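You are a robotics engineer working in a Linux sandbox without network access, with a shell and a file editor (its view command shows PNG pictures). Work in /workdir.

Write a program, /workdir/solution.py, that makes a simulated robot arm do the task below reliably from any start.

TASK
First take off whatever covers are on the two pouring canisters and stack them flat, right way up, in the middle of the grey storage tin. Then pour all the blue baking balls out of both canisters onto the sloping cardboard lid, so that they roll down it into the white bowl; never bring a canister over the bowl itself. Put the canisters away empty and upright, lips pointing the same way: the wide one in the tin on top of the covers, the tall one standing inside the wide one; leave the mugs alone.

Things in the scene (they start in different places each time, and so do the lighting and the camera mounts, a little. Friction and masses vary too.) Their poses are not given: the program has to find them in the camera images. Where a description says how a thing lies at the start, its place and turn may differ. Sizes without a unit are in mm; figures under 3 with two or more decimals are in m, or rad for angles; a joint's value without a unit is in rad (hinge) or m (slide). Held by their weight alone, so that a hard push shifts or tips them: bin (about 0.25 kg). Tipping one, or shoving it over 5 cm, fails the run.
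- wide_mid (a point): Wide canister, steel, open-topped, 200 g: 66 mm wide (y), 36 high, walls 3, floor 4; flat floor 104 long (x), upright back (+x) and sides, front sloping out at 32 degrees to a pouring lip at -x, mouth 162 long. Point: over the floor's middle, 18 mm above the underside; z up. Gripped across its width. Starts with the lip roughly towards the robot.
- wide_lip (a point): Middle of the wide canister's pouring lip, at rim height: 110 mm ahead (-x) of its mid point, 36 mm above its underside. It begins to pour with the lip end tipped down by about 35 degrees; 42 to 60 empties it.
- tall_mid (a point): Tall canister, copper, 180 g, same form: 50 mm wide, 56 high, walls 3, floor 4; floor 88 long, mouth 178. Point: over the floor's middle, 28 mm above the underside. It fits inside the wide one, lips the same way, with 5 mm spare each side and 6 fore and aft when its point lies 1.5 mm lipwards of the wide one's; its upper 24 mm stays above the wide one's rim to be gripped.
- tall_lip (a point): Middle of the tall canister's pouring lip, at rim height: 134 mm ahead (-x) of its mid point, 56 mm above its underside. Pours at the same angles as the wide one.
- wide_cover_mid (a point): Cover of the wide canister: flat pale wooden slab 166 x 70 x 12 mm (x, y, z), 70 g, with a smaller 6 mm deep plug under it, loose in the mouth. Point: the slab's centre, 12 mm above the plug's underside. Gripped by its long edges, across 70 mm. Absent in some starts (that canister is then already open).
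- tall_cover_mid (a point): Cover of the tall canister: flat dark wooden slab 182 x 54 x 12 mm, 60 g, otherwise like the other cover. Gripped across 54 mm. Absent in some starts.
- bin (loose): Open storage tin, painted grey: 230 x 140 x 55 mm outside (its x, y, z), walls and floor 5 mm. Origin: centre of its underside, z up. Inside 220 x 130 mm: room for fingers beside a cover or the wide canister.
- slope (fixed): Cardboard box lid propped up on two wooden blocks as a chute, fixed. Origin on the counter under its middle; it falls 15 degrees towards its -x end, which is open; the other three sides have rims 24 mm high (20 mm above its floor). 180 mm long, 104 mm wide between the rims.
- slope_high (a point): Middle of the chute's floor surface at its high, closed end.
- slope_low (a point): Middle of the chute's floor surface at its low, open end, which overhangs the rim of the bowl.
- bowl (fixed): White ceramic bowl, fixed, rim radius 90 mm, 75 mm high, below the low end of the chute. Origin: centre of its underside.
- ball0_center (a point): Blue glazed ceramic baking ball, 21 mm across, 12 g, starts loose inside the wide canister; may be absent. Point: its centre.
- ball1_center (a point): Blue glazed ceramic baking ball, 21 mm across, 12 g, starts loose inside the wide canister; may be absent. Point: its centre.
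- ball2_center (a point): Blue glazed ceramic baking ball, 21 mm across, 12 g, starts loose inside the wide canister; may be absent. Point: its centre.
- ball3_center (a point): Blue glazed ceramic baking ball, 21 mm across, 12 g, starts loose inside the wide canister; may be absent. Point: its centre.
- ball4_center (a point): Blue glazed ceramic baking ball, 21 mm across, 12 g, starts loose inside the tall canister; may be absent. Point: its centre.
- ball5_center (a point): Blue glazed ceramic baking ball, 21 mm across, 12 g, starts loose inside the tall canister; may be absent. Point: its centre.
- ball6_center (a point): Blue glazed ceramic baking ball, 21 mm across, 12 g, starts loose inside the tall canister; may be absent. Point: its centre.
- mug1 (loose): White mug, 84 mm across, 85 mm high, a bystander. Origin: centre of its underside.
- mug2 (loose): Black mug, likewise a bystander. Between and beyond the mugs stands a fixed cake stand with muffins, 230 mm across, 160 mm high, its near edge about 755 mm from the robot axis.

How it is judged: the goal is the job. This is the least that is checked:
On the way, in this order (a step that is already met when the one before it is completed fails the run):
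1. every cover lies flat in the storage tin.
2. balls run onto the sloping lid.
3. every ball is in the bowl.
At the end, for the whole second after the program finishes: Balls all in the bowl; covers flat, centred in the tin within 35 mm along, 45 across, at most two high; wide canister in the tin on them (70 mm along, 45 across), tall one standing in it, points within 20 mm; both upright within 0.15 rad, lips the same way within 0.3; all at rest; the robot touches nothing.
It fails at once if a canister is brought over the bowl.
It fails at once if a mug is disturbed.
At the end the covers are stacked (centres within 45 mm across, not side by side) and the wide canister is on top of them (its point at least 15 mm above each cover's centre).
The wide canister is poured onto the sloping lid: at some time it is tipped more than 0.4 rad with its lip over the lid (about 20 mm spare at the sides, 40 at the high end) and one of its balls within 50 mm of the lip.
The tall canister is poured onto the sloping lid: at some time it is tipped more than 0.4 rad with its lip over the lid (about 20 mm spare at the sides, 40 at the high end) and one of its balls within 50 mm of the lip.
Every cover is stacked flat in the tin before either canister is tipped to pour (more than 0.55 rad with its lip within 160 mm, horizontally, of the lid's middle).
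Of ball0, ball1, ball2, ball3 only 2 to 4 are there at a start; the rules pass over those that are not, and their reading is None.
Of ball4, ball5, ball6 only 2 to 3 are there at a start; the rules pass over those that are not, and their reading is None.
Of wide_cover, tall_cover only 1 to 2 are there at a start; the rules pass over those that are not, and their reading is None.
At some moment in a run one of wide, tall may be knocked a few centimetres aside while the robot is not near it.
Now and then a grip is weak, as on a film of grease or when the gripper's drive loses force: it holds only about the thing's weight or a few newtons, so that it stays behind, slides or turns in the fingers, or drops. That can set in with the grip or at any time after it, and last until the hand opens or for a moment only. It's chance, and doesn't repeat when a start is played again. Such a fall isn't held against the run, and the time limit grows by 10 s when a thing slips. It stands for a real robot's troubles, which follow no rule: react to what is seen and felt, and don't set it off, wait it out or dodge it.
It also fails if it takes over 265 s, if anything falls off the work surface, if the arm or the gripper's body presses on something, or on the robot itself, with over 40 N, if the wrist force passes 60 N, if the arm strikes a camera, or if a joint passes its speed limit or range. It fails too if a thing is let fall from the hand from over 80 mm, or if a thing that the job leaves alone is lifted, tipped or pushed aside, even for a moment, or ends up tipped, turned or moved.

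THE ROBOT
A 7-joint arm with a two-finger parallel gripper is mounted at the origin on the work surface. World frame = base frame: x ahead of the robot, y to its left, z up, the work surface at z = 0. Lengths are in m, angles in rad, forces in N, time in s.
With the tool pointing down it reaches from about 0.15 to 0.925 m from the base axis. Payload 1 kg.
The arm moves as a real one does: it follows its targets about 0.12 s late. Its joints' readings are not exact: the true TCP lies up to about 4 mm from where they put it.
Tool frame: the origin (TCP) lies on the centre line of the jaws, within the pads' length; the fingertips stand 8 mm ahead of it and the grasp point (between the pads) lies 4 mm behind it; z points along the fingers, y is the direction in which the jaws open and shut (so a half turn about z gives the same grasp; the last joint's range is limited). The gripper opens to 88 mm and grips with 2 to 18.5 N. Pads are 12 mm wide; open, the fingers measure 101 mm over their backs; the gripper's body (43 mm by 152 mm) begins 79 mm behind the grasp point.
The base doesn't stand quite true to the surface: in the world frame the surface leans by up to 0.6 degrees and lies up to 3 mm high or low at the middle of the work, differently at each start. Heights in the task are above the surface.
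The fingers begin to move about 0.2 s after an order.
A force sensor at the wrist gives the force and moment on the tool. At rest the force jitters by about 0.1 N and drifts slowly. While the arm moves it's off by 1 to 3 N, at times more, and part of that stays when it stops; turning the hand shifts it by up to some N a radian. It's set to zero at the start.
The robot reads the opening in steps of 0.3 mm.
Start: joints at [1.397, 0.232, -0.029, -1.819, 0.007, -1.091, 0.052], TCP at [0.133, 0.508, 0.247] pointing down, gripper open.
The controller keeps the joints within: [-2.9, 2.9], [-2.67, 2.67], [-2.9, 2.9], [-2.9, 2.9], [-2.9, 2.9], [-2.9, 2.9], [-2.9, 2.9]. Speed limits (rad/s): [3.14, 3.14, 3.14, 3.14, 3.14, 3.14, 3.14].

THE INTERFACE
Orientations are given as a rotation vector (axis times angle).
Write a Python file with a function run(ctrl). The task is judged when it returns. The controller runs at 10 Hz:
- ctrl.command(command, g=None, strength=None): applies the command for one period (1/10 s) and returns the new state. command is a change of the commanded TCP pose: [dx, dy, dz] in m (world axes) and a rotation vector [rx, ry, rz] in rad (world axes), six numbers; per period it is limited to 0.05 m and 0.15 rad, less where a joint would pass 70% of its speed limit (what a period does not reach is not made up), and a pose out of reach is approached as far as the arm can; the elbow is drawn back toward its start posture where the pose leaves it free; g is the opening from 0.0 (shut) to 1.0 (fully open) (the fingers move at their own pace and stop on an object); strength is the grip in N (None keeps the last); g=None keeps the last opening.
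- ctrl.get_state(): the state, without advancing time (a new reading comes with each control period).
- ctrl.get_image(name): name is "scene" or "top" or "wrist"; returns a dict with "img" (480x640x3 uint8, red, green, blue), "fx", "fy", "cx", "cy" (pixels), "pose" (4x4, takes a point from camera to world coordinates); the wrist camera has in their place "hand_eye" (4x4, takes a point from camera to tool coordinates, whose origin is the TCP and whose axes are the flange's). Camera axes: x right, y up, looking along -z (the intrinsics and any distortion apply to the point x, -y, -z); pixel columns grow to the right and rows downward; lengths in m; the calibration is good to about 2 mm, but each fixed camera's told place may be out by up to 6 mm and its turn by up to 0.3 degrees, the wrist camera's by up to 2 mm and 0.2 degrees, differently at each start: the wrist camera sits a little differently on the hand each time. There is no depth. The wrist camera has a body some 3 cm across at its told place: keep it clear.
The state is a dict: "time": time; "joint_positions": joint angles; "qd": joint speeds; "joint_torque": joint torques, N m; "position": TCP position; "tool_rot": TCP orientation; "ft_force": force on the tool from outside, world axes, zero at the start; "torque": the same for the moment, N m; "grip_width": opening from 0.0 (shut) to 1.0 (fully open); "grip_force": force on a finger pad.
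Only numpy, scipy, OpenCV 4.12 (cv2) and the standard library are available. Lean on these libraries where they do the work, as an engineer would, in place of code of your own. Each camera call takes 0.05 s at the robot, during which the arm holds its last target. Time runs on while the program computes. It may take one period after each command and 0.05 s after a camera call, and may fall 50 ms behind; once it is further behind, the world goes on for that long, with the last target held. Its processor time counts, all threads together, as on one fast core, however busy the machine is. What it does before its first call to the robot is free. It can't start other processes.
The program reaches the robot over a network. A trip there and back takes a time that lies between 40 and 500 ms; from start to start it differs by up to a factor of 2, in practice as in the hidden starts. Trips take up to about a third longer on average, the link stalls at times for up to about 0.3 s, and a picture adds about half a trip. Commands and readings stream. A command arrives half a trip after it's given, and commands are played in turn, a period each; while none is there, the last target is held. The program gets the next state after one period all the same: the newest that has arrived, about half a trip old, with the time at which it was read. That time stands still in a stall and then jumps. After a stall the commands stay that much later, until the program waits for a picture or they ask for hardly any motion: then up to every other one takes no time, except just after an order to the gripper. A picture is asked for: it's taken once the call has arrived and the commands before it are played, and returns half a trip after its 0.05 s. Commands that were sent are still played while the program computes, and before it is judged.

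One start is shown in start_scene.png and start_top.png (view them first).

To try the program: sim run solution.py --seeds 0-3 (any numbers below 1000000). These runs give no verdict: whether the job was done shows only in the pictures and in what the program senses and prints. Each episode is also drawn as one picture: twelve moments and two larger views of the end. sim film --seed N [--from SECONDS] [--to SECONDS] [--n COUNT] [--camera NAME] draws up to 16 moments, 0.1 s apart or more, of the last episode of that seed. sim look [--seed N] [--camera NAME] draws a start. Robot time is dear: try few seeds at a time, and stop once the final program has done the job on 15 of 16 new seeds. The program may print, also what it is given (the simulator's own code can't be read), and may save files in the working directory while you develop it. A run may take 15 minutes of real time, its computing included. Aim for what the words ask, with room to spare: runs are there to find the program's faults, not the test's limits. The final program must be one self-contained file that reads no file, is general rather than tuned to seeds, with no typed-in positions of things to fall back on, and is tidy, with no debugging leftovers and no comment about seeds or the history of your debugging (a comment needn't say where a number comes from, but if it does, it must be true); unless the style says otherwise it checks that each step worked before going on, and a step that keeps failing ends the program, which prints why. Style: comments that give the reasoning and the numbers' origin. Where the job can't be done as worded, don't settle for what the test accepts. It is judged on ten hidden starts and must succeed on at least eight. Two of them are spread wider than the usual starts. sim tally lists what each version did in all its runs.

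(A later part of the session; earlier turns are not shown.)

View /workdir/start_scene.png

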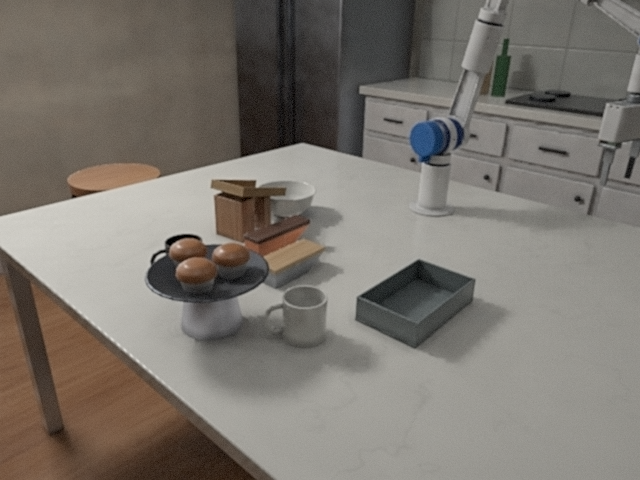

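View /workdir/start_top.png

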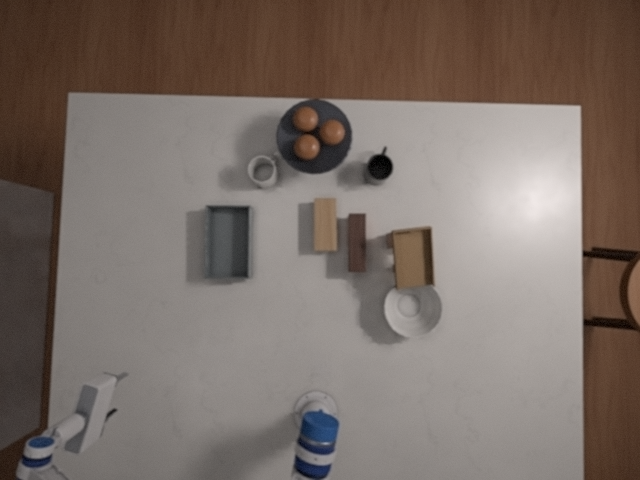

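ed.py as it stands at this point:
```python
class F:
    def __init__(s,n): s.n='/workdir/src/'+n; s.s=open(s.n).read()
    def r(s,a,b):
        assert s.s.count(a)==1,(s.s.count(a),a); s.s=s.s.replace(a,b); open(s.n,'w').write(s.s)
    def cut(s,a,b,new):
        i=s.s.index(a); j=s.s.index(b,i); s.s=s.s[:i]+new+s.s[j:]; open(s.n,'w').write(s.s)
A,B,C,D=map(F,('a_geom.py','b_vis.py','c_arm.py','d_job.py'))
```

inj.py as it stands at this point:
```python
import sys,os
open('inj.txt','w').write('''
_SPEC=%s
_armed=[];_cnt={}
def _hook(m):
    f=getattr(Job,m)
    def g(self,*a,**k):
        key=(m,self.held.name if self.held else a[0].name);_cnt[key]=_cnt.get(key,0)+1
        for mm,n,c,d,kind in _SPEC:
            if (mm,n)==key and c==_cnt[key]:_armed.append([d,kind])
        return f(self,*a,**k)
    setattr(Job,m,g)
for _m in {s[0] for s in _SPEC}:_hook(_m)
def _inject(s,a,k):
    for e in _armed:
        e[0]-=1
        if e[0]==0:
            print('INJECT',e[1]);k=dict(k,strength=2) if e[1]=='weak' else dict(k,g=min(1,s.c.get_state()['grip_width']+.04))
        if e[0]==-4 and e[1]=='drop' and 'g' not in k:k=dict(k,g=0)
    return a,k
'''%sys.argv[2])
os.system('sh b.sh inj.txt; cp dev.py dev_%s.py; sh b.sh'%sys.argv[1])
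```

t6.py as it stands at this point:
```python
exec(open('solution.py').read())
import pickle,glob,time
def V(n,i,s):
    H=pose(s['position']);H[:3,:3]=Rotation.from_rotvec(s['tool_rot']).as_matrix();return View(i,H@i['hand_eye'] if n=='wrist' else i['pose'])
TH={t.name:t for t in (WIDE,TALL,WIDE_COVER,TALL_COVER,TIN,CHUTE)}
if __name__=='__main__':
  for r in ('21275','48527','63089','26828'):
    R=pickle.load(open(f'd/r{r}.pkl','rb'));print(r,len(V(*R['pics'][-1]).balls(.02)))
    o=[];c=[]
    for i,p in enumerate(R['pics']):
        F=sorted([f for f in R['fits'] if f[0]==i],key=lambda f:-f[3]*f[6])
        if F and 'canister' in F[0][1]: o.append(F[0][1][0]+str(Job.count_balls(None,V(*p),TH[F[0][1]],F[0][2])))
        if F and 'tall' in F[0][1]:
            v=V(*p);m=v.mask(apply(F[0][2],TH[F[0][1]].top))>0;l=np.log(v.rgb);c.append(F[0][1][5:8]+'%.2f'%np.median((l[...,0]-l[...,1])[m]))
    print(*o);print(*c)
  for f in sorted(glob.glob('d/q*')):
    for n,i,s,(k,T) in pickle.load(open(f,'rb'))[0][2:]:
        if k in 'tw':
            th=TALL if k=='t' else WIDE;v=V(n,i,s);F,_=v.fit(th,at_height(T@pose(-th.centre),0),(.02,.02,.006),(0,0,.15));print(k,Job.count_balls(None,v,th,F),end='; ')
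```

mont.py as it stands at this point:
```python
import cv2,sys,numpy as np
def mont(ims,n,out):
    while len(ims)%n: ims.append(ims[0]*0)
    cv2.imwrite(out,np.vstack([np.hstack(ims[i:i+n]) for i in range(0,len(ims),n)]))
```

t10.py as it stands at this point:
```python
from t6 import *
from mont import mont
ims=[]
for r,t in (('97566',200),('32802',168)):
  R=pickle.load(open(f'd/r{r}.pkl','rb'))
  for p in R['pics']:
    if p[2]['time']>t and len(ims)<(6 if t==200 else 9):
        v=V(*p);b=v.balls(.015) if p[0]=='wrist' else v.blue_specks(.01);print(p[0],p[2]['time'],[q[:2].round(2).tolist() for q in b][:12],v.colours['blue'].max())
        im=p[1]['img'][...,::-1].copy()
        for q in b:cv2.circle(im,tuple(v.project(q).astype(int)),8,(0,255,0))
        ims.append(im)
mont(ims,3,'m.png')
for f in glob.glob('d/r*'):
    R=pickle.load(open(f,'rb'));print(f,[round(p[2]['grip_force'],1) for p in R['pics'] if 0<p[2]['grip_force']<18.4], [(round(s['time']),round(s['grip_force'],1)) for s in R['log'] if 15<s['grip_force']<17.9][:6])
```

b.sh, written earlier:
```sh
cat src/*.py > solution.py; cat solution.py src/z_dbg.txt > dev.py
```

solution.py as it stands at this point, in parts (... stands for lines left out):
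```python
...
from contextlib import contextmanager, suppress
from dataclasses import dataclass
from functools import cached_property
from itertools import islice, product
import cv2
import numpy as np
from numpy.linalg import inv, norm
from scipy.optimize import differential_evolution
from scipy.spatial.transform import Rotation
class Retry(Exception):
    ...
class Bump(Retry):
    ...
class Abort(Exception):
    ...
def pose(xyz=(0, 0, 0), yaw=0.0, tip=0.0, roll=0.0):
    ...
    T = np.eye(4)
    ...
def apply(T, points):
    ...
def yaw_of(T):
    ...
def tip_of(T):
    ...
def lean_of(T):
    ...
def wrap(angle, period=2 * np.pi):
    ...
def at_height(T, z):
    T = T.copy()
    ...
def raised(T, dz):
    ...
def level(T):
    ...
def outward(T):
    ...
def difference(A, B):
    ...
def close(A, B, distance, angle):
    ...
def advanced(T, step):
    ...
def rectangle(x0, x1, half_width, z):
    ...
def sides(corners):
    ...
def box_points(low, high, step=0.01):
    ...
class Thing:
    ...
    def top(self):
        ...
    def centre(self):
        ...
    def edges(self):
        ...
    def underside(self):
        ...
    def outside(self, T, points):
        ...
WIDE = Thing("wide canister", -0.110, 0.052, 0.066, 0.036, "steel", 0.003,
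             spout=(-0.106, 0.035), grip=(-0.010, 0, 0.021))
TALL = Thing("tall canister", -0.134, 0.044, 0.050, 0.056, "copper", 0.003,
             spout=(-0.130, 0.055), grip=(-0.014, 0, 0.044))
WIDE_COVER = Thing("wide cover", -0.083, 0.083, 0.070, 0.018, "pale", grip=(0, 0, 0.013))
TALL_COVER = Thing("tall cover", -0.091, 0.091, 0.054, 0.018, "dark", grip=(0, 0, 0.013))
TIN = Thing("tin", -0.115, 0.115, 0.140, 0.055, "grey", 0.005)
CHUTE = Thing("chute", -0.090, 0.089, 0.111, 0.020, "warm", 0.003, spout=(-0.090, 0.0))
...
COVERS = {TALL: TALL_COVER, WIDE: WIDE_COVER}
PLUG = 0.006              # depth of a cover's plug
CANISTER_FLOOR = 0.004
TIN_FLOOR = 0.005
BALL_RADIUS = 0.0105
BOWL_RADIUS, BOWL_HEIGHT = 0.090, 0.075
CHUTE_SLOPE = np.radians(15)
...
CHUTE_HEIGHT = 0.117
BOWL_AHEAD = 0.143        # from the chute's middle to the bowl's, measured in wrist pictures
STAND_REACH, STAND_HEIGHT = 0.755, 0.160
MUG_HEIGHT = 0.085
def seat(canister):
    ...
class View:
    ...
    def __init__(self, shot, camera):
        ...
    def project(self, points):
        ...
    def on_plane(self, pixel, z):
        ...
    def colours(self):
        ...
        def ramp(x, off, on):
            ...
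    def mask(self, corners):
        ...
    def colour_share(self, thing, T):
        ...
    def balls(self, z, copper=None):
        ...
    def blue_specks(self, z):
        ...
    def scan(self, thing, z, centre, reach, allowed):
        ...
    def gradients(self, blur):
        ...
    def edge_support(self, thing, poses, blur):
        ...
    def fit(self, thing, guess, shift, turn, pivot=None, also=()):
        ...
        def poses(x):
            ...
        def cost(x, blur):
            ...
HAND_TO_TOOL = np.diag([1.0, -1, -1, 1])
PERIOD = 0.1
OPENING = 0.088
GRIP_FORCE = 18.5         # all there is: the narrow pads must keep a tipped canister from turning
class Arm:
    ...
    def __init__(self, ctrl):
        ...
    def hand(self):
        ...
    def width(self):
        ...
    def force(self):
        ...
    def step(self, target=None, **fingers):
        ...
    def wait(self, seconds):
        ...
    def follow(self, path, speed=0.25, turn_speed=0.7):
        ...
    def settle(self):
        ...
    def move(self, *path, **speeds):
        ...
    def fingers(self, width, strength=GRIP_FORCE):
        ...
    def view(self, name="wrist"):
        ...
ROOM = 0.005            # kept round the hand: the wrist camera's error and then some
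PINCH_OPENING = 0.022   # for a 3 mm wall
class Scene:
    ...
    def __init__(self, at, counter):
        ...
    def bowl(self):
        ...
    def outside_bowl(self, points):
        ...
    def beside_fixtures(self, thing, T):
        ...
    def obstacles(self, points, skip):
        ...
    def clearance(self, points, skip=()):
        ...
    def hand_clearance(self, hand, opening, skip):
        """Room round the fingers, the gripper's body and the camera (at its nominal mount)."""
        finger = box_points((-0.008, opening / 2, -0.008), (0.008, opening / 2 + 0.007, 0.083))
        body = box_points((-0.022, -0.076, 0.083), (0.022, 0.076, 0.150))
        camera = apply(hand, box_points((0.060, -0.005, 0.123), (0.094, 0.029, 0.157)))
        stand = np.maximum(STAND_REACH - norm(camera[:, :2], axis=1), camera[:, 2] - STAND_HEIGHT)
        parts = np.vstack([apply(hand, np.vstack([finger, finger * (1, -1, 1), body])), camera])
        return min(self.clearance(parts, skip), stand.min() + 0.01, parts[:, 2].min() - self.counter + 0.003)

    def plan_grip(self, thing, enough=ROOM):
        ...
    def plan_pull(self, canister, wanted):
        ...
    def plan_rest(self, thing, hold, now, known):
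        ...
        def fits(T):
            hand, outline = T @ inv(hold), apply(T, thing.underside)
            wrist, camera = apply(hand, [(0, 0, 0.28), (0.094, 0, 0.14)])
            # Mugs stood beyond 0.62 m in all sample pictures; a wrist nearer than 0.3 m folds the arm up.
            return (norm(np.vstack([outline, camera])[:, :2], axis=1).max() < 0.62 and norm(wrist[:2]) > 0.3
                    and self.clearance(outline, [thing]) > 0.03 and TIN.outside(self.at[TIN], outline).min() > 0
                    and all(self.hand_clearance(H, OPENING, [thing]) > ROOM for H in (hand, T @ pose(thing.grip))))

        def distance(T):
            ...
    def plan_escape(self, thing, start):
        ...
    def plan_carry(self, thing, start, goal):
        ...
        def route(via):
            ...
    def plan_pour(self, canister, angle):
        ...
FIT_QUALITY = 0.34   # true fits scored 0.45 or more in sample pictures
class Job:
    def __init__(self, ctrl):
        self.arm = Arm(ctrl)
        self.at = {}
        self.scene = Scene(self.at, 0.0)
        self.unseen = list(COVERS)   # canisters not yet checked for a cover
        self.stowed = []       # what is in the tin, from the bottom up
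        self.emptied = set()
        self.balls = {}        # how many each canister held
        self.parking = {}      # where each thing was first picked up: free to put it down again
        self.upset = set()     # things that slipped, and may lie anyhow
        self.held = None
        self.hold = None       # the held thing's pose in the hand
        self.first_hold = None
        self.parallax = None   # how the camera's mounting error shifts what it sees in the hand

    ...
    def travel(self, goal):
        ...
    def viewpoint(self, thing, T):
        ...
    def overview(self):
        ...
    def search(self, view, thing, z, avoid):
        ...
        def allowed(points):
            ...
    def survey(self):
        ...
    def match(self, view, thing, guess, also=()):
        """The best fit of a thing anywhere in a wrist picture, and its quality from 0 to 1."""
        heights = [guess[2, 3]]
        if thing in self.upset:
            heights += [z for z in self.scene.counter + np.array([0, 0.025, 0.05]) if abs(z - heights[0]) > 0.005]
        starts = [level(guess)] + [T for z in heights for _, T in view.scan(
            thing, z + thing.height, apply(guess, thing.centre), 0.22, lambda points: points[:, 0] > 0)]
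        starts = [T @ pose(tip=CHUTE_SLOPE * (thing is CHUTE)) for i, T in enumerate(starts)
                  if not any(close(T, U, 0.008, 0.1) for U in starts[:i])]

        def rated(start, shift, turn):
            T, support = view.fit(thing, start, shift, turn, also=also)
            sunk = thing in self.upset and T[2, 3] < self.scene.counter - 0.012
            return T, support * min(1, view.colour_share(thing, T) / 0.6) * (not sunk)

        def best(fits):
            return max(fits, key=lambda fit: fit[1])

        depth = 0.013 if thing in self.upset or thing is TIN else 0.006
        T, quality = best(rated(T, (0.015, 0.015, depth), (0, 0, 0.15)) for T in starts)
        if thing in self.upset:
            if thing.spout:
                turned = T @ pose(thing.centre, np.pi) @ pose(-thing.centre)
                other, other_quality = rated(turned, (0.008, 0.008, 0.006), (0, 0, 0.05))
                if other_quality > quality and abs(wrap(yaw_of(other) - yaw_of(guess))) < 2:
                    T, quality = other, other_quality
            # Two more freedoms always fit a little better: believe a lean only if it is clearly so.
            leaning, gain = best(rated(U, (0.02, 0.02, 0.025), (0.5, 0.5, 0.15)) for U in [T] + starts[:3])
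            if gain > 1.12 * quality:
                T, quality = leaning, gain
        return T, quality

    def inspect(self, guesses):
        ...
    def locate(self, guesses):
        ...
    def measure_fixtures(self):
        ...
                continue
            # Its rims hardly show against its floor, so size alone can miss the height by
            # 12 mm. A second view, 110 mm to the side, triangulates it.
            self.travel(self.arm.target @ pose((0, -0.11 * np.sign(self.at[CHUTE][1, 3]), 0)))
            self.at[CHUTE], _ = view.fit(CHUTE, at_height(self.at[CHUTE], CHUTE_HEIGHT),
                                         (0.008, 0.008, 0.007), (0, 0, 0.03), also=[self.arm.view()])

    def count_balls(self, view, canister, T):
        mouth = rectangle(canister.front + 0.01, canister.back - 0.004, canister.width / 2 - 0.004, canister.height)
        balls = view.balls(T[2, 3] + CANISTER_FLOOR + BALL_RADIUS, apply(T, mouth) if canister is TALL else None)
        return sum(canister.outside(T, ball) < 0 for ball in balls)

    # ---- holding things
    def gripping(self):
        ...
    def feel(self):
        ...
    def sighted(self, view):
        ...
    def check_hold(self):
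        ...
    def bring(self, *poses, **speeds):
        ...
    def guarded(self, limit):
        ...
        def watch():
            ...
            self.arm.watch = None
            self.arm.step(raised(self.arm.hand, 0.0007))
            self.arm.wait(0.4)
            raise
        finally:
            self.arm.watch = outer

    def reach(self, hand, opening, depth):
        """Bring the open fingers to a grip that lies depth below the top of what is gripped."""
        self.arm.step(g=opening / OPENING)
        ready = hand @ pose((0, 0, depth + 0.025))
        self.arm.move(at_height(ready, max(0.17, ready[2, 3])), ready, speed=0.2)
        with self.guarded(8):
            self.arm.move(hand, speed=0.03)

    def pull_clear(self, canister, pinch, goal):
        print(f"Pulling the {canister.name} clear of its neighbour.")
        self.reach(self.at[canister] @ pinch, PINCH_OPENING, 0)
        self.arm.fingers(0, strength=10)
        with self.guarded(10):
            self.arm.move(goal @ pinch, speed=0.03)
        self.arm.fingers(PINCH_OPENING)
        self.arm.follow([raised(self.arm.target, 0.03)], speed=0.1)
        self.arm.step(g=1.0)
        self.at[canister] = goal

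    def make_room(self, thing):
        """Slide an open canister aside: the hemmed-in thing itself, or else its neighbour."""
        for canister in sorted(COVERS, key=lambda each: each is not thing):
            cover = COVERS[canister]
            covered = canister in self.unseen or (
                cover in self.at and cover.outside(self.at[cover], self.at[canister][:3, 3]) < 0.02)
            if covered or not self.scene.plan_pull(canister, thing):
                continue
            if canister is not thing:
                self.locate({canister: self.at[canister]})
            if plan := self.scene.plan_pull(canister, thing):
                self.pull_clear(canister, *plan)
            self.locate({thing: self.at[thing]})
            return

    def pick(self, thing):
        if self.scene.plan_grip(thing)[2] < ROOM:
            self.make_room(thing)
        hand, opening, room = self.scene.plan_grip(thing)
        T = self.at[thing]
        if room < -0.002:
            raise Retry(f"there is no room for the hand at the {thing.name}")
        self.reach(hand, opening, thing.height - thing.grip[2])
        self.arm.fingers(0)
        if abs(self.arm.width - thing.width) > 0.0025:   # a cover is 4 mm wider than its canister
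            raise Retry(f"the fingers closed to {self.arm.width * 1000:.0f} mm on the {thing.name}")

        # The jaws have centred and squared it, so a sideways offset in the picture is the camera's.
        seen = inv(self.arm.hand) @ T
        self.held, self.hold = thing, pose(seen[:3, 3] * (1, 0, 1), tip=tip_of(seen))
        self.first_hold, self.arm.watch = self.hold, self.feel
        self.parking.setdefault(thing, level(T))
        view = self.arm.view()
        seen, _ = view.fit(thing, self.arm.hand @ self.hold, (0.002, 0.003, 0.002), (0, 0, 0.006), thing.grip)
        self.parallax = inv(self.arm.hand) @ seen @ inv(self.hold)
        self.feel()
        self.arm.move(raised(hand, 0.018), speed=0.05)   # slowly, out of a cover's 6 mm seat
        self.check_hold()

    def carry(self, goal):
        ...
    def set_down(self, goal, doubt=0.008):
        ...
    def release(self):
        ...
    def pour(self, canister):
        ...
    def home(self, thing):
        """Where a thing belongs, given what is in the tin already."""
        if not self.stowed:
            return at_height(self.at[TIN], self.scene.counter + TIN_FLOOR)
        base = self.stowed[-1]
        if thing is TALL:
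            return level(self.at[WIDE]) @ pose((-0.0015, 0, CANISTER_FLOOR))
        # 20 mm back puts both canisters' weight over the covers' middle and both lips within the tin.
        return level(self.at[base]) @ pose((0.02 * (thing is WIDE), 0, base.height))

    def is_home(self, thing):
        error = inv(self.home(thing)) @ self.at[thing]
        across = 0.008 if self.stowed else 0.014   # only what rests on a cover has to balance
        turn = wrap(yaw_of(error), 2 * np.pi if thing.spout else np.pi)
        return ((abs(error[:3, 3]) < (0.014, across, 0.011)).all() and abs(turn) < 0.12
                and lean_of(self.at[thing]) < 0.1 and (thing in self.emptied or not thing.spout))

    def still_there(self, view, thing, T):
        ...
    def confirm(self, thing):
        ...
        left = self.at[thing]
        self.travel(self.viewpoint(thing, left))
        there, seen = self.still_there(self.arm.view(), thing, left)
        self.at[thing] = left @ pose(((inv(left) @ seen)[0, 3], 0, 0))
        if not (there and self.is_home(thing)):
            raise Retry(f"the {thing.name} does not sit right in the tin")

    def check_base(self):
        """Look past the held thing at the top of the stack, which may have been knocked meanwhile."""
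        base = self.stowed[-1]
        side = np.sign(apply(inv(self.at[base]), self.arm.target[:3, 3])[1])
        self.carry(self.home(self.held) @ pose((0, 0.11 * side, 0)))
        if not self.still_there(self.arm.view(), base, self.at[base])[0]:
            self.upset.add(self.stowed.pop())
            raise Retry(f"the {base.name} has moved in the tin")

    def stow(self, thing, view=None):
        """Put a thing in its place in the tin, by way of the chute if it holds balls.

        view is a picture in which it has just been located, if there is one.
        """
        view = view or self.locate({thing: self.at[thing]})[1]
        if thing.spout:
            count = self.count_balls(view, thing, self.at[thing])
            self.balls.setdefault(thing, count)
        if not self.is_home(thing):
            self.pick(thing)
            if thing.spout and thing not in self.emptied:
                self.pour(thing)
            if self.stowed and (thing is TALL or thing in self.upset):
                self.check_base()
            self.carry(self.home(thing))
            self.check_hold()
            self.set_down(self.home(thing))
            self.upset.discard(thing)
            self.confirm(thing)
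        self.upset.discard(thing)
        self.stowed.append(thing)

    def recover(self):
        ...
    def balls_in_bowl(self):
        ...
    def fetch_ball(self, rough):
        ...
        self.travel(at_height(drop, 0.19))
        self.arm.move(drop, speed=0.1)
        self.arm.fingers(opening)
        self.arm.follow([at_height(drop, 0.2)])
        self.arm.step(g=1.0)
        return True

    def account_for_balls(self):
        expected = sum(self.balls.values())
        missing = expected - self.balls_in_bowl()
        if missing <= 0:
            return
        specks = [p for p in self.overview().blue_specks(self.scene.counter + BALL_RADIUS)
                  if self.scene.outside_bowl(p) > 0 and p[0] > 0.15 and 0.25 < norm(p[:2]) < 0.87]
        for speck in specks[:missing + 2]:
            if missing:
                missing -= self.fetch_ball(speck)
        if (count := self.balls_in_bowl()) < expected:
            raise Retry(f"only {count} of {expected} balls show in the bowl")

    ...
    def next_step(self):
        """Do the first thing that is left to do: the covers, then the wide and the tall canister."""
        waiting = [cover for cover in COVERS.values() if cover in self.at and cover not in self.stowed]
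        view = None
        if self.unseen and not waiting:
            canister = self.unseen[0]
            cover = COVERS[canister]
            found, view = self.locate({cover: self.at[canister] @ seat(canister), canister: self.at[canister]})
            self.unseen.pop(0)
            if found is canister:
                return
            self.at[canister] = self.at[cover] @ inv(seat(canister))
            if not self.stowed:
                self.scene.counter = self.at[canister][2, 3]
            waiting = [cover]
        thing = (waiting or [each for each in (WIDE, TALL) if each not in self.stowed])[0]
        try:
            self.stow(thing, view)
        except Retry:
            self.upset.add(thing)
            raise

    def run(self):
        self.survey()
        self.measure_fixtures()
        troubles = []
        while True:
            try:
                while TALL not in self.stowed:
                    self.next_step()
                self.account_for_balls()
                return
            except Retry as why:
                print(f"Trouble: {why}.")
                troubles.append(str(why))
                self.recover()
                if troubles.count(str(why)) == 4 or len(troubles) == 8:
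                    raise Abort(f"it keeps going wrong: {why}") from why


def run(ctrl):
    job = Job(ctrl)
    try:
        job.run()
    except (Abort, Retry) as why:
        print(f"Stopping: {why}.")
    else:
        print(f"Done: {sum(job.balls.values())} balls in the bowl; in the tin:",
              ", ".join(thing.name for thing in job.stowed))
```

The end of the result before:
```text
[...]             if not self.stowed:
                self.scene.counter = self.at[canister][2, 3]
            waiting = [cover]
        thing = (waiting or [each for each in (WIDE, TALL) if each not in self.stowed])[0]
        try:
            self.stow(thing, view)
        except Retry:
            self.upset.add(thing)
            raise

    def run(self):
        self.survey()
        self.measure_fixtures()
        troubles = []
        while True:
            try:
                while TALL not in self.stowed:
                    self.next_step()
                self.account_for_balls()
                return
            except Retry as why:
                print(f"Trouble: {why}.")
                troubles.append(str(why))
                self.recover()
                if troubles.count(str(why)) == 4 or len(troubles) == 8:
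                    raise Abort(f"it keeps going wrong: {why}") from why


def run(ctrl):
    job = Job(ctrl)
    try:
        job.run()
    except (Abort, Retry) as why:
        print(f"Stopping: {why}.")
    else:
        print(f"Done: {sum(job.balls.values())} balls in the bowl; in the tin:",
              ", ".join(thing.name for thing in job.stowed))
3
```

```bash
cd /workdir; python3 - <<'E'
from ed import *
D.r("        stand = np.maximum(STAND_REACH - norm(camera[:, :2], axis=1), camera[:, 2] - STAND_HEIGHT)\n","""        # The cake stand is roughly straight ahead, and lower at its edge: 10 mm are allowed for that.
        stand = np.max([STAND_REACH - norm(camera[:, :2], axis=1), abs(camera[:, 1]) - 0.28,
                        camera[:, 2] - STAND_HEIGHT], 0)
""")
D.r('''    def reach(self, hand, opening, depth):''','''    def reach(self, hand, opening, depth, recheck=None):''')
D.r('''ready, speed=0.2)
''','''ready, speed=0.2)
        if recheck:   # a thing that may have been knocked since the look from above
            view, T = self.arm.view(), self.at[recheck]
            _, near = view.fit(recheck, T, (0.005, 0.005, 0.005), (0, 0, 0.03))
            _, far = view.fit(recheck, T, (0.06, 0.06, 0.003), (0, 0, 0.4))
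            print("recheck", round(near, 2), round(far, 2))  # DBG
            if near < 0.2 or far > 1.25 * near:
                raise Retry(f"the {recheck.name} has moved")
''')
D.r("thing.height - thing.grip[2])","thing.height - thing.grip[2], None if thing in self.upset else thing)")
D.r('''    def count_balls''','''    def locate_canister(self, canister):
        """Find a canister that may still be covered. Returns its cover's pose (or None) and the picture."""
        cover = COVERS[canister]
        found, view = self.locate({cover: self.at[canister] @ seat(canister), canister: self.at[canister]})
        if found is canister:
            return None, view
        self.at[canister] = self.at[cover] @ inv(seat(canister))
        return self.at.pop(cover), view

    def review_neighbours(self):
        """After a bump: a canister may have been knocked into the hand's way."""
        for canister, cover in COVERS.items():
            if canister in self.unseen:
                self.locate_canister(canister)
            elif canister not in {*self.stowed, *self.upset} and (cover in self.stowed or cover not in self.at):
                self.locate({canister: self.at[canister]})

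    def count_balls''')
D.cut("            cover = COVERS[canister]\n            found, view = self.locate({cover","        thing = (waiting",'''            T, view = self.locate_canister(canister)
            self.unseen.pop(0)
            if T is None:
                return
            if not self.stowed:   # a cover's clean outline gives the best measure of height
                self.scene.counter = self.at[canister][2, 3]
            self.at[COVERS[canister]] = T
            waiting = [COVERS[canister]]
''')
D.cut("        troubles = []\n","def run(ctrl)",'''        troubles, bumped = [], False
        while True:
            try:
                if bumped:
                    self.review_neighbours()
                while TALL not in self.stowed:
                    self.next_step()
                self.account_for_balls()
                self.travel(self.viewpoint(TALL, self.at[TALL]))
                self.check_stack()
                return
            except Retry as why:
                print(f"Trouble: {why}.")
                troubles.append(str(why))
                bumped = isinstance(why, Bump)
                self.recover()
                if troubles.count(str(why)) == 4 or len(troubles) == 8:
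                    raise Abort(f"it keeps going wrong: {why}") from why


''')
D.cut("    def check_base","        if not self.still_there",'''    def check_stack(self):
        """Check from here that the top of the stack has not been knocked meanwhile."""
        base = self.stowed[-1]
''')
D.r('''                self.check_base()
''','''                # Stop 110 mm short, where the camera sees the stack past the held thing.
                side = np.sign(apply(inv(self.home(thing)), self.arm.target[:3, 3])[1])
                self.carry(self.home(thing) @ pose((0, 0.11 * side, 0)))
                self.check_stack()
''')
D.r("self.first_hold = None\n","self.first_hold = None   # the same when it was gripped\n")
D.r("            heights += [z for z in self.scene.counter + np.array([0, 0.025, 0.05]) if abs(z - heights[0]) > 0.005]","""            # On the counter, on the covers, or on a rim: the fits' 13 mm of play close the gaps.
            perches = self.scene.counter + np.array([0, 0.025, 0.05])
            heights += [z for z in perches if abs(z - heights[0]) > 0.005]""")
D.r("        depth = 0.013 if","        # The tin's outline looks about 3% small, which the play in height takes up.\n        depth = 0.013 if")
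E
python3 inj.py b "[('carry','wide canister',1,10,'drop')]"; awk 'length>115' solution.py
sim run dev_b.py --seeds 14 | grep -v "still"; sim run dev.py --seeds 21,34,45 | grep -v touch
```

```text
        grid = [pose((x, y, self.counter)) for x, y in product(np.arange(0.36, 0.57, 0.04), np.arange(-0.4, 0.41, 0.04))]
            if self.beside_fixtures(thing, T) > 0.012 and self.clearance(apply(T, thing.underside), [thing]) >= gap:
        mouth = rectangle(canister.front + 0.01, canister.back - 0.004, canister.width / 2 - 0.004, canister.height)
seed 14: ran (188.57 s, 24.64 s of it while the program computed)
  peaks (forces smoothed over 0.04 s; joint_speed as a share of its limit): {'wrist_N': 5.03, 'joint_speed': 0.39}
  printed:
    13.1 recheck 0.74 0.74
    24.9 touch tall cover 0.8
    33.0 recheck 0.43 0.42
    45.6 touch wide cover -0.2
    53.5 recheck 0.47 0.47
    59.9 INJECT drop
    60.2 Trouble: the wide canister has left the fingers.
    105.4 touch wide canister 1.9
    114.4 recheck 0.49 0.49
    143.8 touch tall canister -1.2
    167.0 Trouble: only 5 of 7 balls show in the bowl.
    173.1 Trouble: only 5 of 7 balls show in the bowl.
    179.1 Trouble: only 5 of 7 balls show in the bowl.
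    185.1 Trouble: only 5 of 7 balls show in the bowl.
    187.1 Stopping: it keeps going wrong: only 5 of 7 balls show in the bowl.
    187.1 rec 97566
seed 14 drawn, picture: /workdir/pics/film_41_14.png
1 run
seed 21: ran (135.86 s, 16.68 s of it while the program computed)
  peaks (forces smoothed over 0.04 s; joint_speed as a share of its limit): {'wrist_N': 6.02, 'joint_speed': 0.38}
  printed:
    16.5 recheck 0.76 0.76
    33.8 still tall cover 0.65 0.64 [-0.6 -0.8 -3.   7.1]
    41.0 recheck 0.55 0.51
    56.9 still wide cover 0.79 0.82 [-1.5 -0.   5.   0.6]
    59.2 room wide canister 0.0121 [ 0.     0.     0.    -0.022 -0.199  0.   ]
    61.5 recheck 0.5 0.5
    75.3 low unmoved 0.32
    90.6 still wide canister 0.84 0.84 [-1.3  0.3  2.7  1.3]
    93.8 room tall canister 0.0051 [-0.006  0.001  0.    -0.047 -0.194  0.   ]
    95.9 recheck 0.52 0.52
    118.2 still wide canister 0.67 0.67 [ 2.1  0.4  3.1 -2.8]
    127.7 still tall canister 0.82 0.82 [-1.8  0.7 -0.2  0.3]
    134.0 still tall canister 0.82 0.82 [-0.1  0.  -0.2 -0.6]
    134.0 Done: 4 balls in the bowl; in the tin: tall cover, wide cover, wide canister, tall canister
    134.0 rec 73919
seed 34: ran (110.52 s, 12.96 s of it while the program computed)
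  peaks (forces smoothed over 0.04 s; joint_speed as a share of its limit): {'wrist_N': 8.81, 'joint_speed': 0.43}
  printed:
    13.7 recheck 0.79 0.79
    28.9 still tall cover 0.57 0.57 [-3.7 -0.5 -4.8  4.2]
    35.4 recheck 0.54 0.54
    66.5 still wide canister 0.87 0.87 [-0.3  0.8  3.9  2. ]
    71.2 recheck 0.56 0.56
    93.0 still wide canister 0.78 0.78 [2.  0.9 4.4 2.7]
    102.5 still tall canister 0.85 0.85 [-0.8  0.3  0.9  0.9]
    108.7 still tall canister 0.84 0.84 [-0.3  0.8 -0.1  3.9]
    108.7 Done: 4 balls in the bowl; in the tin: tall cover, wide canister, tall canister
    108.7 rec 80837
seed 45: ran (143.25 s, 15.81 s of it while the program computed)
  peaks (forces smoothed over 0.04 s; joint_speed as a share of its limit): {'wrist_N': 6.12, 'joint_speed': 0.35}
  printed:
    15.8 recheck 0.72 0.72
    31.9 still tall cover 0.5 0.5 [-2.7 -0.9 -3.8 -6. ]
    36.6 recheck 0.62 0.62
    51.5 still wide cover 0.89 0.89 [-1.   0.3  0.5  0.1]
    55.6 Pulling the wide canister clear of its neighbour.
    64.6 room wide canister 0.008 [-0.006 -0.002  0.     0.     0.     0.   ]
    66.9 recheck 0.5 0.45
    98.0 still wide canister 0.82 0.82 [-0.9  0.3  2.4 -0.3]
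    102.9 recheck 0.55 0.55
    125.0 still wide canister 0.74 0.74 [ 2.2  0.8  3.4 -2.6]
    134.2 still tall canister 0.83 0.83 [-0.4  0.1 -1.4  0. ]
    141.3 still tall canister 0.83 0.83 [ 0.   0.1 -1.8 -0.3]
    141.3 Done: 6 balls in the bowl; in the tin: tall cover, wide cover, wide canister, tall canister
    141.3 rec 80005
seed 21 drawn, picture: /workdir/pics/film_44_21.png
seed 34 drawn, picture: /workdir/pics/film_44_34.png
seed 45 drawn, picture: /workdir/pics/film_44_45.png
3 run
```

```bash
cd /workdir; cat > t10.py <<'E'
from t6 import *
from mont import mont
ims=[]
R=pickle.load(open('d/r97566.pkl','rb'))
for p in R['pics']:
    if p[2]['time']>148 and len(ims)<6:
        v=V(*p);b=v.balls(.015) if p[0]=='wrist' else v.blue_specks(.01);print(p[0],p[2]['time'],[q[:2].round(2).tolist() for q in b if q[0]>.1][:12])
        im=p[1]['img'][...,::-1].copy()
        for q in b:cv2.circle(im,tuple(v.project(q).astype(int)),8,(0,255,0))
        ims.append(im)
mont(ims[:4],2,'m.png')
E
python3 t10.py
```

View /workdir/m.png

```text
wrist 150.775 [[0.32, 0.3], [0.3, 0.29], [0.27, 0.32], [0.27, 0.3]]
top 152.2417 [[0.27, 0.31], [0.52, 0.29], [0.3, 0.29], [0.32, 0.3], [0.34, 0.25]]
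wrist 154.3167 [[0.52, 0.29], [0.27, 0.32], [0.34, 0.26]]
wrist 167.2417 [[0.32, 0.33], [0.32, 0.3], [0.28, 0.29], [0.3, 0.31], [0.3, 0.29]]
wrist 167.7167 [[0.32, 0.33], [0.32, 0.3], [0.28, 0.29], [0.3, 0.31], [0.3, 0.29]]
wrist 170.325 [[0.32, 0.33], [0.32, 0.3], [0.28, 0.29], [0.3, 0.31], [0.3, 0.29]]
```

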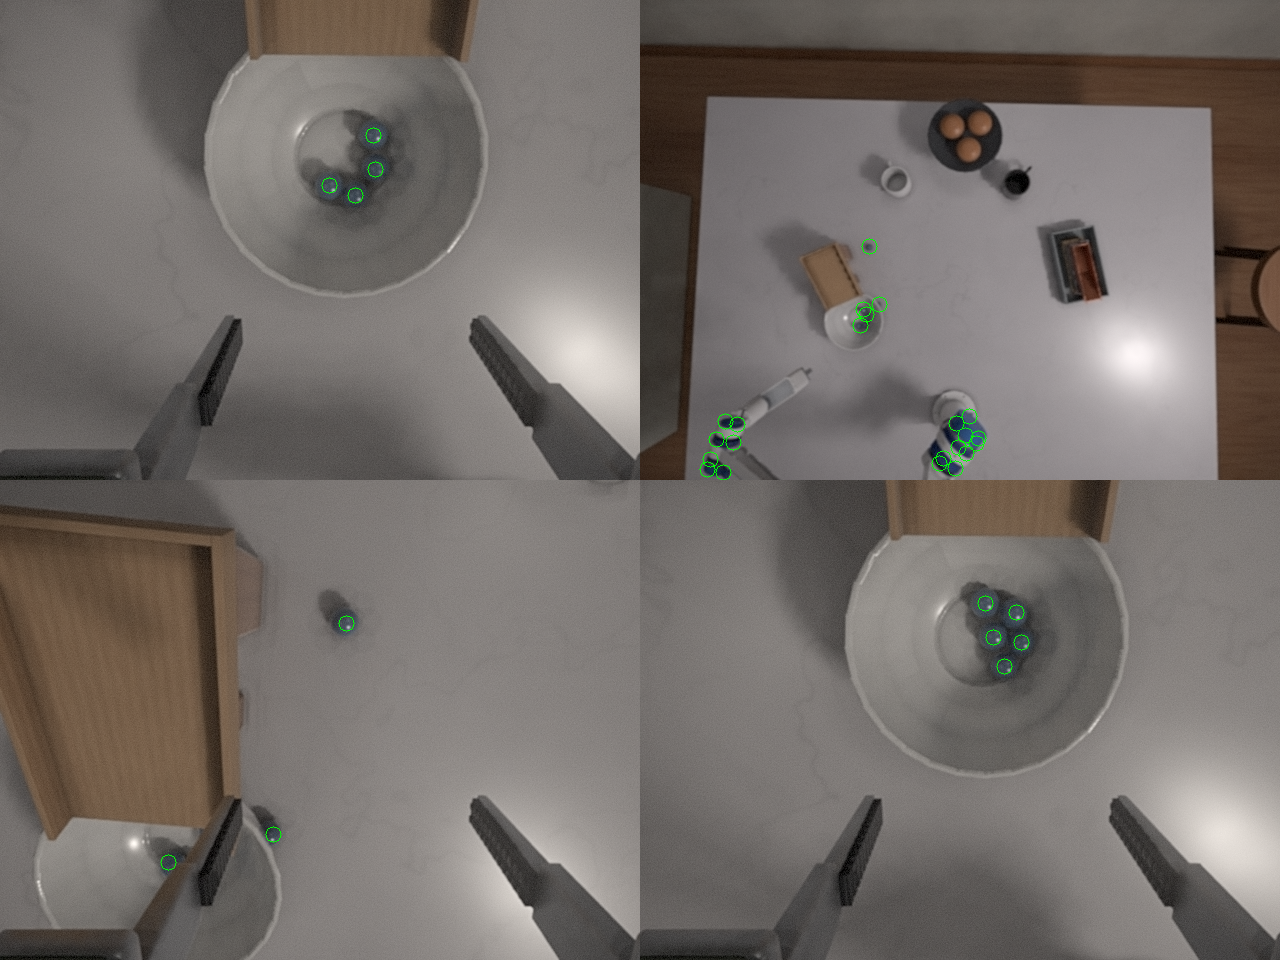

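```bash
cd /workdir; python3 - <<'E'
from ed import *
D.r("grid = [pose((x, y, self.counter)) for x, y","grid = [pose((x, y, self.counter))\n                for x, y")
D.r("if self.beside_fixtures(thing, T) > 0.012 and self.clearance(apply(T, thing.underside), [thing]) >= gap:","if (self.beside_fixtures(thing, T) > 0.012\n                    and self.clearance(apply(T, thing.underside), [thing]) >= gap):")
D.r("canister.back - 0.004, canister.width / 2","canister.back - 0.004,\n                          canister.width / 2")
D.r("            # Mugs stood beyond 0.62 m in all sample pictures; a wrist nearer than 0.3 m folds the arm up.\n","            # Within 0.62 m keeps short of the mugs, which flank the cake stand. A wrist (0.28 m\n            # behind the TCP, from the joint readings) nearer than 0.3 m would fold the arm up.\n")
D.r("# The cake stand is roughly straight ahead, and lower at its edge: 10 mm are allowed for that.","# The cake stand is roughly straight ahead. It is lower at its edge, hence the extra 10 mm.")
D.r("""        if thing.spout:
            count = self.count_balls(view, thing, self.at[thing])
            self.balls.setdefault(thing, count)
""","""        if thing.spout and thing not in self.balls:
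            self.balls[thing] = self.count_balls(view, thing, self.at[thing])
""")
D.r("# 20 mm back puts both canisters' weight over the covers' middle and both lips within the tin.","# 20 mm back puts both canisters' weight near the covers' middle and both lips within the tin.")
D.r("        self.reach(hand, opening, thing.height","        self.reach(hand, opening, thing.height")
D.r("    def pull_clear(self, canister, pinch, goal):\n",'    def pull_clear(self, canister, pinch, goal):\n        """Slide a canister by its wall. Friction on the counter is some 2 N, so 10 N is ample."""\n')
D.r("    def pick(self, thing):\n",'    def pick(self, thing):\n        """Grip a thing, lift it a little, and check that it came along."""\n')
D.r("    def is_home(self, thing):\n",'    def is_home(self, thing):\n        """The limits are a few times the camera\'s error; 11 mm in height is well short of a cover\'s 18."""\n')
D.r("    def account_for_balls(self):\n",'    def account_for_balls(self):\n        """The bowl must hold as many balls as were seen in the canisters."""\n')
E
sh b.sh; python3 -m pyflakes solution.py 2>&1|head; sed -n '1,/^# -* vision/p' solution.py | sed -n '108,200p'; sed -n '/^# -* what is where/,/^# -* the job/p' solution.py; sim run solution.py --seeds 100-103
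```

```text
    return np.array([[x0, half_width, z], [x1, half_width, z],
                     [x1, -half_width, z], [x0, -half_width, z]])


def sides(corners):
    return list(zip(corners, np.roll(corners, -1, axis=0)))


def box_points(low, high, step=0.01):
    axes = [np.linspace(a, b, int((b - a) / step) + 2) for a, b in zip(low, high)]
    return np.stack(np.meshgrid(*axes), -1).reshape(-1, 3)


@dataclass(frozen=True)
class Thing:
    """A thing with a rectangular top. Its origin is on its underside (chute: on its floor)."""
    name: str
    front: float          # x of the top's -x end
    back: float           # x of the top's +x end
    width: float
    height: float
    colour: str           # a key of View.colours
    wall: float = 0.0     # rim thickness; none on a solid slab
    spout: tuple = None   # x and z of the edge the balls run over, if the rim is open at -x
    grip: tuple = None    # where the TCP goes

    @cached_property
    def top(self):
        return rectangle(self.front, self.back, self.width / 2, self.height)

    @cached_property
    def centre(self):
        return self.top.mean(0)

    @cached_property
    def edges(self):
        """The edges that show from anywhere above: the outline, and inside a spout's rim."""
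        outer = sides(self.top)
        if not self.spout:
            return outer
        inner = rectangle(self.front, self.back - self.wall, self.width / 2 - self.wall, self.height)
        sill = inner[[3, 0]]
        sill[:, [0, 2]] = self.spout
        edges = outer[:3] + sides(inner)[:3] + [tuple(sill)]
        if self is CHUTE:   # it slopes, so the foot of its 24 mm end wall shows too
            edges.append(tuple(self.top[1:3] - (0, 0, 0.024)))
        else:               # the crease between floor and slope, which also tells lip from back
            sill = sill.copy()
            sill[:, [0, 2]] = -self.back, CANISTER_FLOOR
            edges.append(tuple(sill))
        return edges

    @cached_property
    def underside(self):
        """Points on the underside. A canister's floor is as long before its origin as behind."""
        points = box_points((self.front, -self.width / 2, 0), (self.back, self.width / 2, 0), 0.006)[::2]
        if self.spout:
            points[:, 2] = np.interp(points[:, 0], [self.front, -self.back], [self.height - self.wall, 0])
        return points

    def outside(self, T, points):
        """How far points lie, seen from above, outside the thing at pose T (negative: inside)."""
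        middle = apply(T, self.centre)
        local = apply(inv(pose(middle, yaw_of(T))), points)[..., :2]
        half = np.array([(self.back - self.front) * np.cos(tip_of(T)), self.width]) / 2
        return (abs(local) - half).max(-1)


# Grips: over the centre of mass (from the wrist sensor's moment) and above it, so that a
# canister in a weak grip hangs mouth up. The fingertips reach 8 mm below the TCP: they end
# 4 mm above the wide rim when the tall canister is nested, and 1 mm under a cover's slab,
# which overhangs its canister. The spouts and the chute's outer size are from wrist pictures.
WIDE = Thing("wide canister", -0.110, 0.052, 0.066, 0.036, "steel", 0.003,
             spout=(-0.106, 0.035), grip=(-0.010, 0, 0.021))
TALL = Thing("tall canister", -0.134, 0.044, 0.050, 0.056, "copper", 0.003,
             spout=(-0.130, 0.055), grip=(-0.014, 0, 0.044))
WIDE_COVER = Thing("wide cover", -0.083, 0.083, 0.070, 0.018, "pale", grip=(0, 0, 0.013))
TALL_COVER = Thing("tall cover", -0.091, 0.091, 0.054, 0.018, "dark", grip=(0, 0, 0.013))
TIN = Thing("tin", -0.115, 0.115, 0.140, 0.055, "grey", 0.005)
CHUTE = Thing("chute", -0.090, 0.089, 0.111, 0.020, "warm", 0.003, spout=(-0.090, 0.0))
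# In stacking order: with the broader cover on top, no second pair of edges shows beside it.
COVERS = {TALL: TALL_COVER, WIDE: WIDE_COVER}

PLUG = 0.006              # depth of a cover's plug
CANISTER_FLOOR = 0.004
TIN_FLOOR = 0.005
BALL_RADIUS = 0.0105
BOWL_RADIUS, BOWL_HEIGHT = 0.090, 0.075
CHUTE_SLOPE = np.radians(15)
# Height of the middle of the chute's floor, triangulated from wrist pictures. It only
# centres the search: the height is fitted in each run.
CHUTE_HEIGHT = 0.117
BOWL_AHEAD = 0.143        # from the chute's middle to the bowl's, measured in wrist pictures
# ---------------------------------------------------------------- what is where

ROOM = 0.005            # kept round the hand: the wrist camera's error and then some
PINCH_OPENING = 0.022   # for a 3 mm wall


class Scene:
    """The last known poses of things, and the plans that follow from them."""

    def __init__(self, at, counter):
        self.at = at
        self.counter = counter   # height of the work surface

    @property
    def bowl(self):
        return apply(level(self.at[CHUTE]), (-BOWL_AHEAD, 0, 0))[:2]

    def outside_bowl(self, points):
        return norm(points[..., :2] - self.bowl, axis=-1) - BOWL_RADIUS

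    def beside_fixtures(self, thing, T):
        """The gap, seen from above, between a thing and the chute or the bowl."""
        points = apply(T, thing.underside)
        return min(self.outside_bowl(points).min(), CHUTE.outside(self.at[CHUTE], points).min())

    def obstacles(self, points, skip):
        """For each obstacle: how far the points are from it sideways, and its height there."""
        yield self.outside_bowl(points), self.counter + BOWL_HEIGHT
        for thing, T in self.at.items():
            gap, top = thing.outside(T, points), apply(T, thing.top)[:, 2].max()
            if thing is TIN:       # only its walls
                gap = np.maximum(gap, -gap - TIN.wall)
            elif thing is CHUTE:   # the plane of its rims
                top = np.minimum(top, points[:, 2] + (thing.height - apply(inv(T), points)[:, 2]) / T[2, 2])
            if thing not in skip:
                yield gap, top

    def clearance(self, points, skip=()):
        return min(np.maximum(gap, points[:, 2] - top).min() for gap, top in self.obstacles(points, skip))

    def hand_clearance(self, hand, opening, skip):
        """Room round the fingers, the gripper's body and the camera (at its nominal mount)."""
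        finger = box_points((-0.008, opening / 2, -0.008), (0.008, opening / 2 + 0.007, 0.083))
        body = box_points((-0.022, -0.076, 0.083), (0.022, 0.076, 0.150))
        camera = apply(hand, box_points((0.060, -0.005, 0.123), (0.094, 0.029, 0.157)))
        # The cake stand is roughly straight ahead. It is lower at its edge, hence the extra 10 mm.
        stand = np.max([STAND_REACH - norm(camera[:, :2], axis=1), abs(camera[:, 1]) - 0.28,
                        camera[:, 2] - STAND_HEIGHT], 0)
        parts = np.vstack([apply(hand, np.vstack([finger, finger * (1, -1, 1), body])), camera])
        return min(self.clearance(parts, skip), stand.min() + 0.01, parts[:, 2].min() - self.counter + 0.003)

    def plan_grip(self, thing, enough=ROOM):
        """The hand's pose, its opening and the room left: the usual grip, or the nearest that fits.

        A canister must be held near its centre of mass. A cover is light and lies loose, so it
        may be taken well off its middle, or with the hand leaning sideways.
        """
        T = self.at[thing]
        # What it lies on or in is no obstacle: the open fingers pass outside that too.
        skip = [thing] + [other for other, U in self.at.items()
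                          if other.grip and other.outside(U, apply(T, thing.grip)) < -0.005]
        shifts, leans = (0, -0.006, 0.006), (0,)
        if not thing.spout:
            shifts, leans = (0, -0.02, 0.02, -0.045, 0.045), (0, -0.1, 0.1, -0.2, 0.2)
        options = sorted(product(shifts, (0, 0.2), leans, (0.022, 0.013)),
                         key=lambda o: 5 * abs(o[0]) + o[1] + 2 * abs(o[2]) - 10 * o[3])
        best = None
        for shift, tip, lean, spare in options:
            hand = T @ pose(np.add(thing.grip, (shift, 0, 0)), tip=tip, roll=lean)
            opening = min(OPENING, thing.width + spare)
            room = self.hand_clearance(hand, opening, skip)
            if best is None or room > best[2] + 0.001:
                best = hand, opening, room
            if best[2] > enough:
                break
        return best

    def plan_pull(self, canister, wanted):
        """Where to pinch an open canister's side wall, and the least slide that makes room to grip wanted.

        The fingertips go 9 mm below the rim, which is above the balls. The slide is never
        towards the back, where the mugs are. Returns None if there is no such plan.
        """
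        T = self.at[canister]
        if T[2, 3] > self.counter + 0.015 or lean_of(T) > 0.1:
            return None
        pinches = [pose((canister.grip[0], side * (canister.width - canister.wall) / 2, canister.height - 0.001))
                   for side in (-1, 1)]
        pinch = max(pinches, key=lambda P: self.hand_clearance(T @ P, PINCH_OPENING, [canister]))
        gap = min(0.01, self.clearance(apply(T, canister.underside), [canister]))
        for distance, angle in product((0.01, 0.02, 0.03, 0.04), np.radians((90, -90, 135, -135, 180))):
            goal = T @ pose((distance * np.cos(angle), distance * np.sin(angle), 0))
            after = Scene({**self.at, canister: goal}, self.counter)
            if (self.clearance(apply(goal, canister.underside), [canister]) >= gap
                    and all(self.hand_clearance(U @ pinch, PINCH_OPENING, [canister]) > 0.002 for U in (T, goal))
                    and after.plan_grip(wanted, ROOM + 0.004)[2] > ROOM + 0.004):
                return pinch, goal
        return None

    def plan_rest(self, thing, hold, now, known):
        """The nearest place to put a thing down: one of the known ones, or on the bare counter."""
        def fits(T):
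            hand, outline = T @ inv(hold), apply(T, thing.underside)
            wrist, camera = apply(hand, [(0, 0, 0.28), (0.094, 0, 0.14)])
            # Within 0.62 m keeps short of the mugs, which flank the cake stand. A wrist (0.28 m
            # behind the TCP, from the joint readings) nearer than 0.3 m would fold the arm up.
            return (norm(np.vstack([outline, camera])[:, :2], axis=1).max() < 0.62 and norm(wrist[:2]) > 0.3
                    and self.clearance(outline, [thing]) > 0.03 and TIN.outside(self.at[TIN], outline).min() > 0
                    and all(self.hand_clearance(H, OPENING, [thing]) > ROOM for H in (hand, T @ pose(thing.grip))))

        def distance(T):
            return norm((T - now)[:2, 3])

        grid = [pose((x, y, self.counter))
                for x, y in product(np.arange(0.36, 0.57, 0.04), np.arange(-0.4, 0.41, 0.04))]
        bare = list(islice(filter(fits, sorted(grid, key=distance)), 1))
        # The known places were reached with an upright hand; one that leans far may not fit there.
        return min(bare if bare and lean_of(hold) > 0.3 else bare + known, key=distance)

    def plan_escape(self, thing, start):
        """The least sideways move after which a thing can rise past the chute and the bowl, which overhang."""
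        gap = min(0.005, self.clearance(apply(start, thing.underside), [thing]))
        for distance, angle in product(np.arange(0, 0.05, 0.006), np.radians((90, -90, 135, -135, 180, 45, -45))):
            T = start @ pose((distance * np.cos(angle), distance * np.sin(angle), 0))
            if (self.beside_fixtures(thing, T) > 0.012
                    and self.clearance(apply(T, thing.underside), [thing]) >= gap):
                return T
        return start

    def plan_carry(self, thing, start, goal):
        """Poses that take a level thing to above goal: round the bowl, and low in case it drops."""
        def route(via):
            stops = np.array([start[:2, 3], via, goal[:2, 3]])
            ends = np.r_[0, np.cumsum(norm(np.diff(stops, axis=0), axis=1))]
            along = np.linspace(0, ends[-1], 25)
            yaws = yaw_of(start) + np.linspace(0, wrap(yaw_of(goal) - yaw_of(start)), 25)
            path = [pose((np.interp(s, ends, stops[:, 0]), np.interp(s, ends, stops[:, 1]), 0), yaw)
                    for s, yaw in zip(along, yaws)]
            gaps = [self.outside_bowl(apply(T, thing.underside)).min() for T in path]
            too_near = max(0, min(0.03, gaps[0], gaps[-1]) - min(gaps))
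            return ends[-1] + 50 * too_near, along, path

        detours = [start[:2, 3] + share * (goal - start)[:2, 3] + uphill * self.at[CHUTE][:2, 0]
                   for share, uphill in product((0.15, 0.5, 0.85), (0, 0.04, 0.09))]
        _, along, path = min(map(route, detours), key=lambda option: option[0])
        # 20 mm over all that comes within 20 mm. Mugs are not located, so they may be anywhere.
        needs = np.array([0.02 + max(np.where(gap < 0.02, top, self.counter + MUG_HEIGHT).max()
                                     for gap, top in self.obstacles(apply(T, thing.underside), [thing]))
                          for T in path])
        # Climb and sink at 45 degrees, starting 20 mm early since the arm rounds corners.
        heights = (needs - np.maximum(0, abs(along - along[:, None]) - 0.02)).max(1)
        return [at_height(T, z) for T, z in zip(path, heights)]

    def plan_pour(self, canister, angle):
        """Poses that tip a canister to angle, its lip as low over the chute as the rims allow.

        The lip stays 35 mm uphill of the chute's middle, nearly 90 mm from the bowl's rim.
        """
        chute = self.at[CHUTE]
        lip = apply(chute, (0.035, 0, 0))
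        path = []
        for tip in np.linspace(0, angle, 13):
            T = pose(lip, yaw_of(chute), tip) @ pose((-canister.front, 0, -canister.height))
            while True:
                x, _, z = apply(inv(chute) @ T, canister.underside).T
                gap = z - CHUTE.height * (x > CHUTE.back - 0.012)
                if (gap[x < CHUTE.back + 0.009] > 0.009).all():   # 9 mm: camera plus arm error
                    break
                T = raised(T, 0.001)
            path.append(T)
        return path


# ---------------------------------------------------------------- the job
seed 100: ran (113.71 s, 14.47 s of it while the program computed)
  peaks (forces smoothed over 0.04 s; joint_speed as a share of its limit): {'wrist_N': 5.53, 'joint_speed': 0.39}
  printed:
    Done: 4 balls in the bowl; in the tin: tall cover, wide canister, tall canister
seed 101: ran (110.08 s, 14.27 s of it while the program computed)
  peaks (forces smoothed over 0.04 s; joint_speed as a share of its limit): {'wrist_N': 9.55, 'joint_speed': 0.32}
  printed:
    Done: 6 balls in the bowl; in the tin: wide cover, wide canister, tall canister
seed 102: ran (117.37 s, 14.44 s of it while the program computed)
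  peaks (forces smoothed over 0.04 s; joint_speed as a share of its limit): {'wrist_N': 7.26, 'joint_speed': 0.4}
  printed:
    Done: 6 balls in the bowl; in the tin: wide cover, wide canister, tall canister
seed 103: ran (135.46 s, 14.98 s of it while the program computed)
  peaks (forces smoothed over 0.04 s; joint_speed as a share of its limit): {'wrist_N': 8.37, 'joint_speed': 0.39}
  printed:
    Done: 5 balls in the bowl; in the tin: tall cover, wide cover, wide canister, tall canister
seed 100 drawn, picture: /workdir/pics/film_48_100.png
seed 101 drawn, picture: /workdir/pics/film_48_101.png
seed 102 drawn, picture: /workdir/pics/film_48_102.png
seed 103 drawn, picture: /workdir/pics/film_48_103.png
4 run
```

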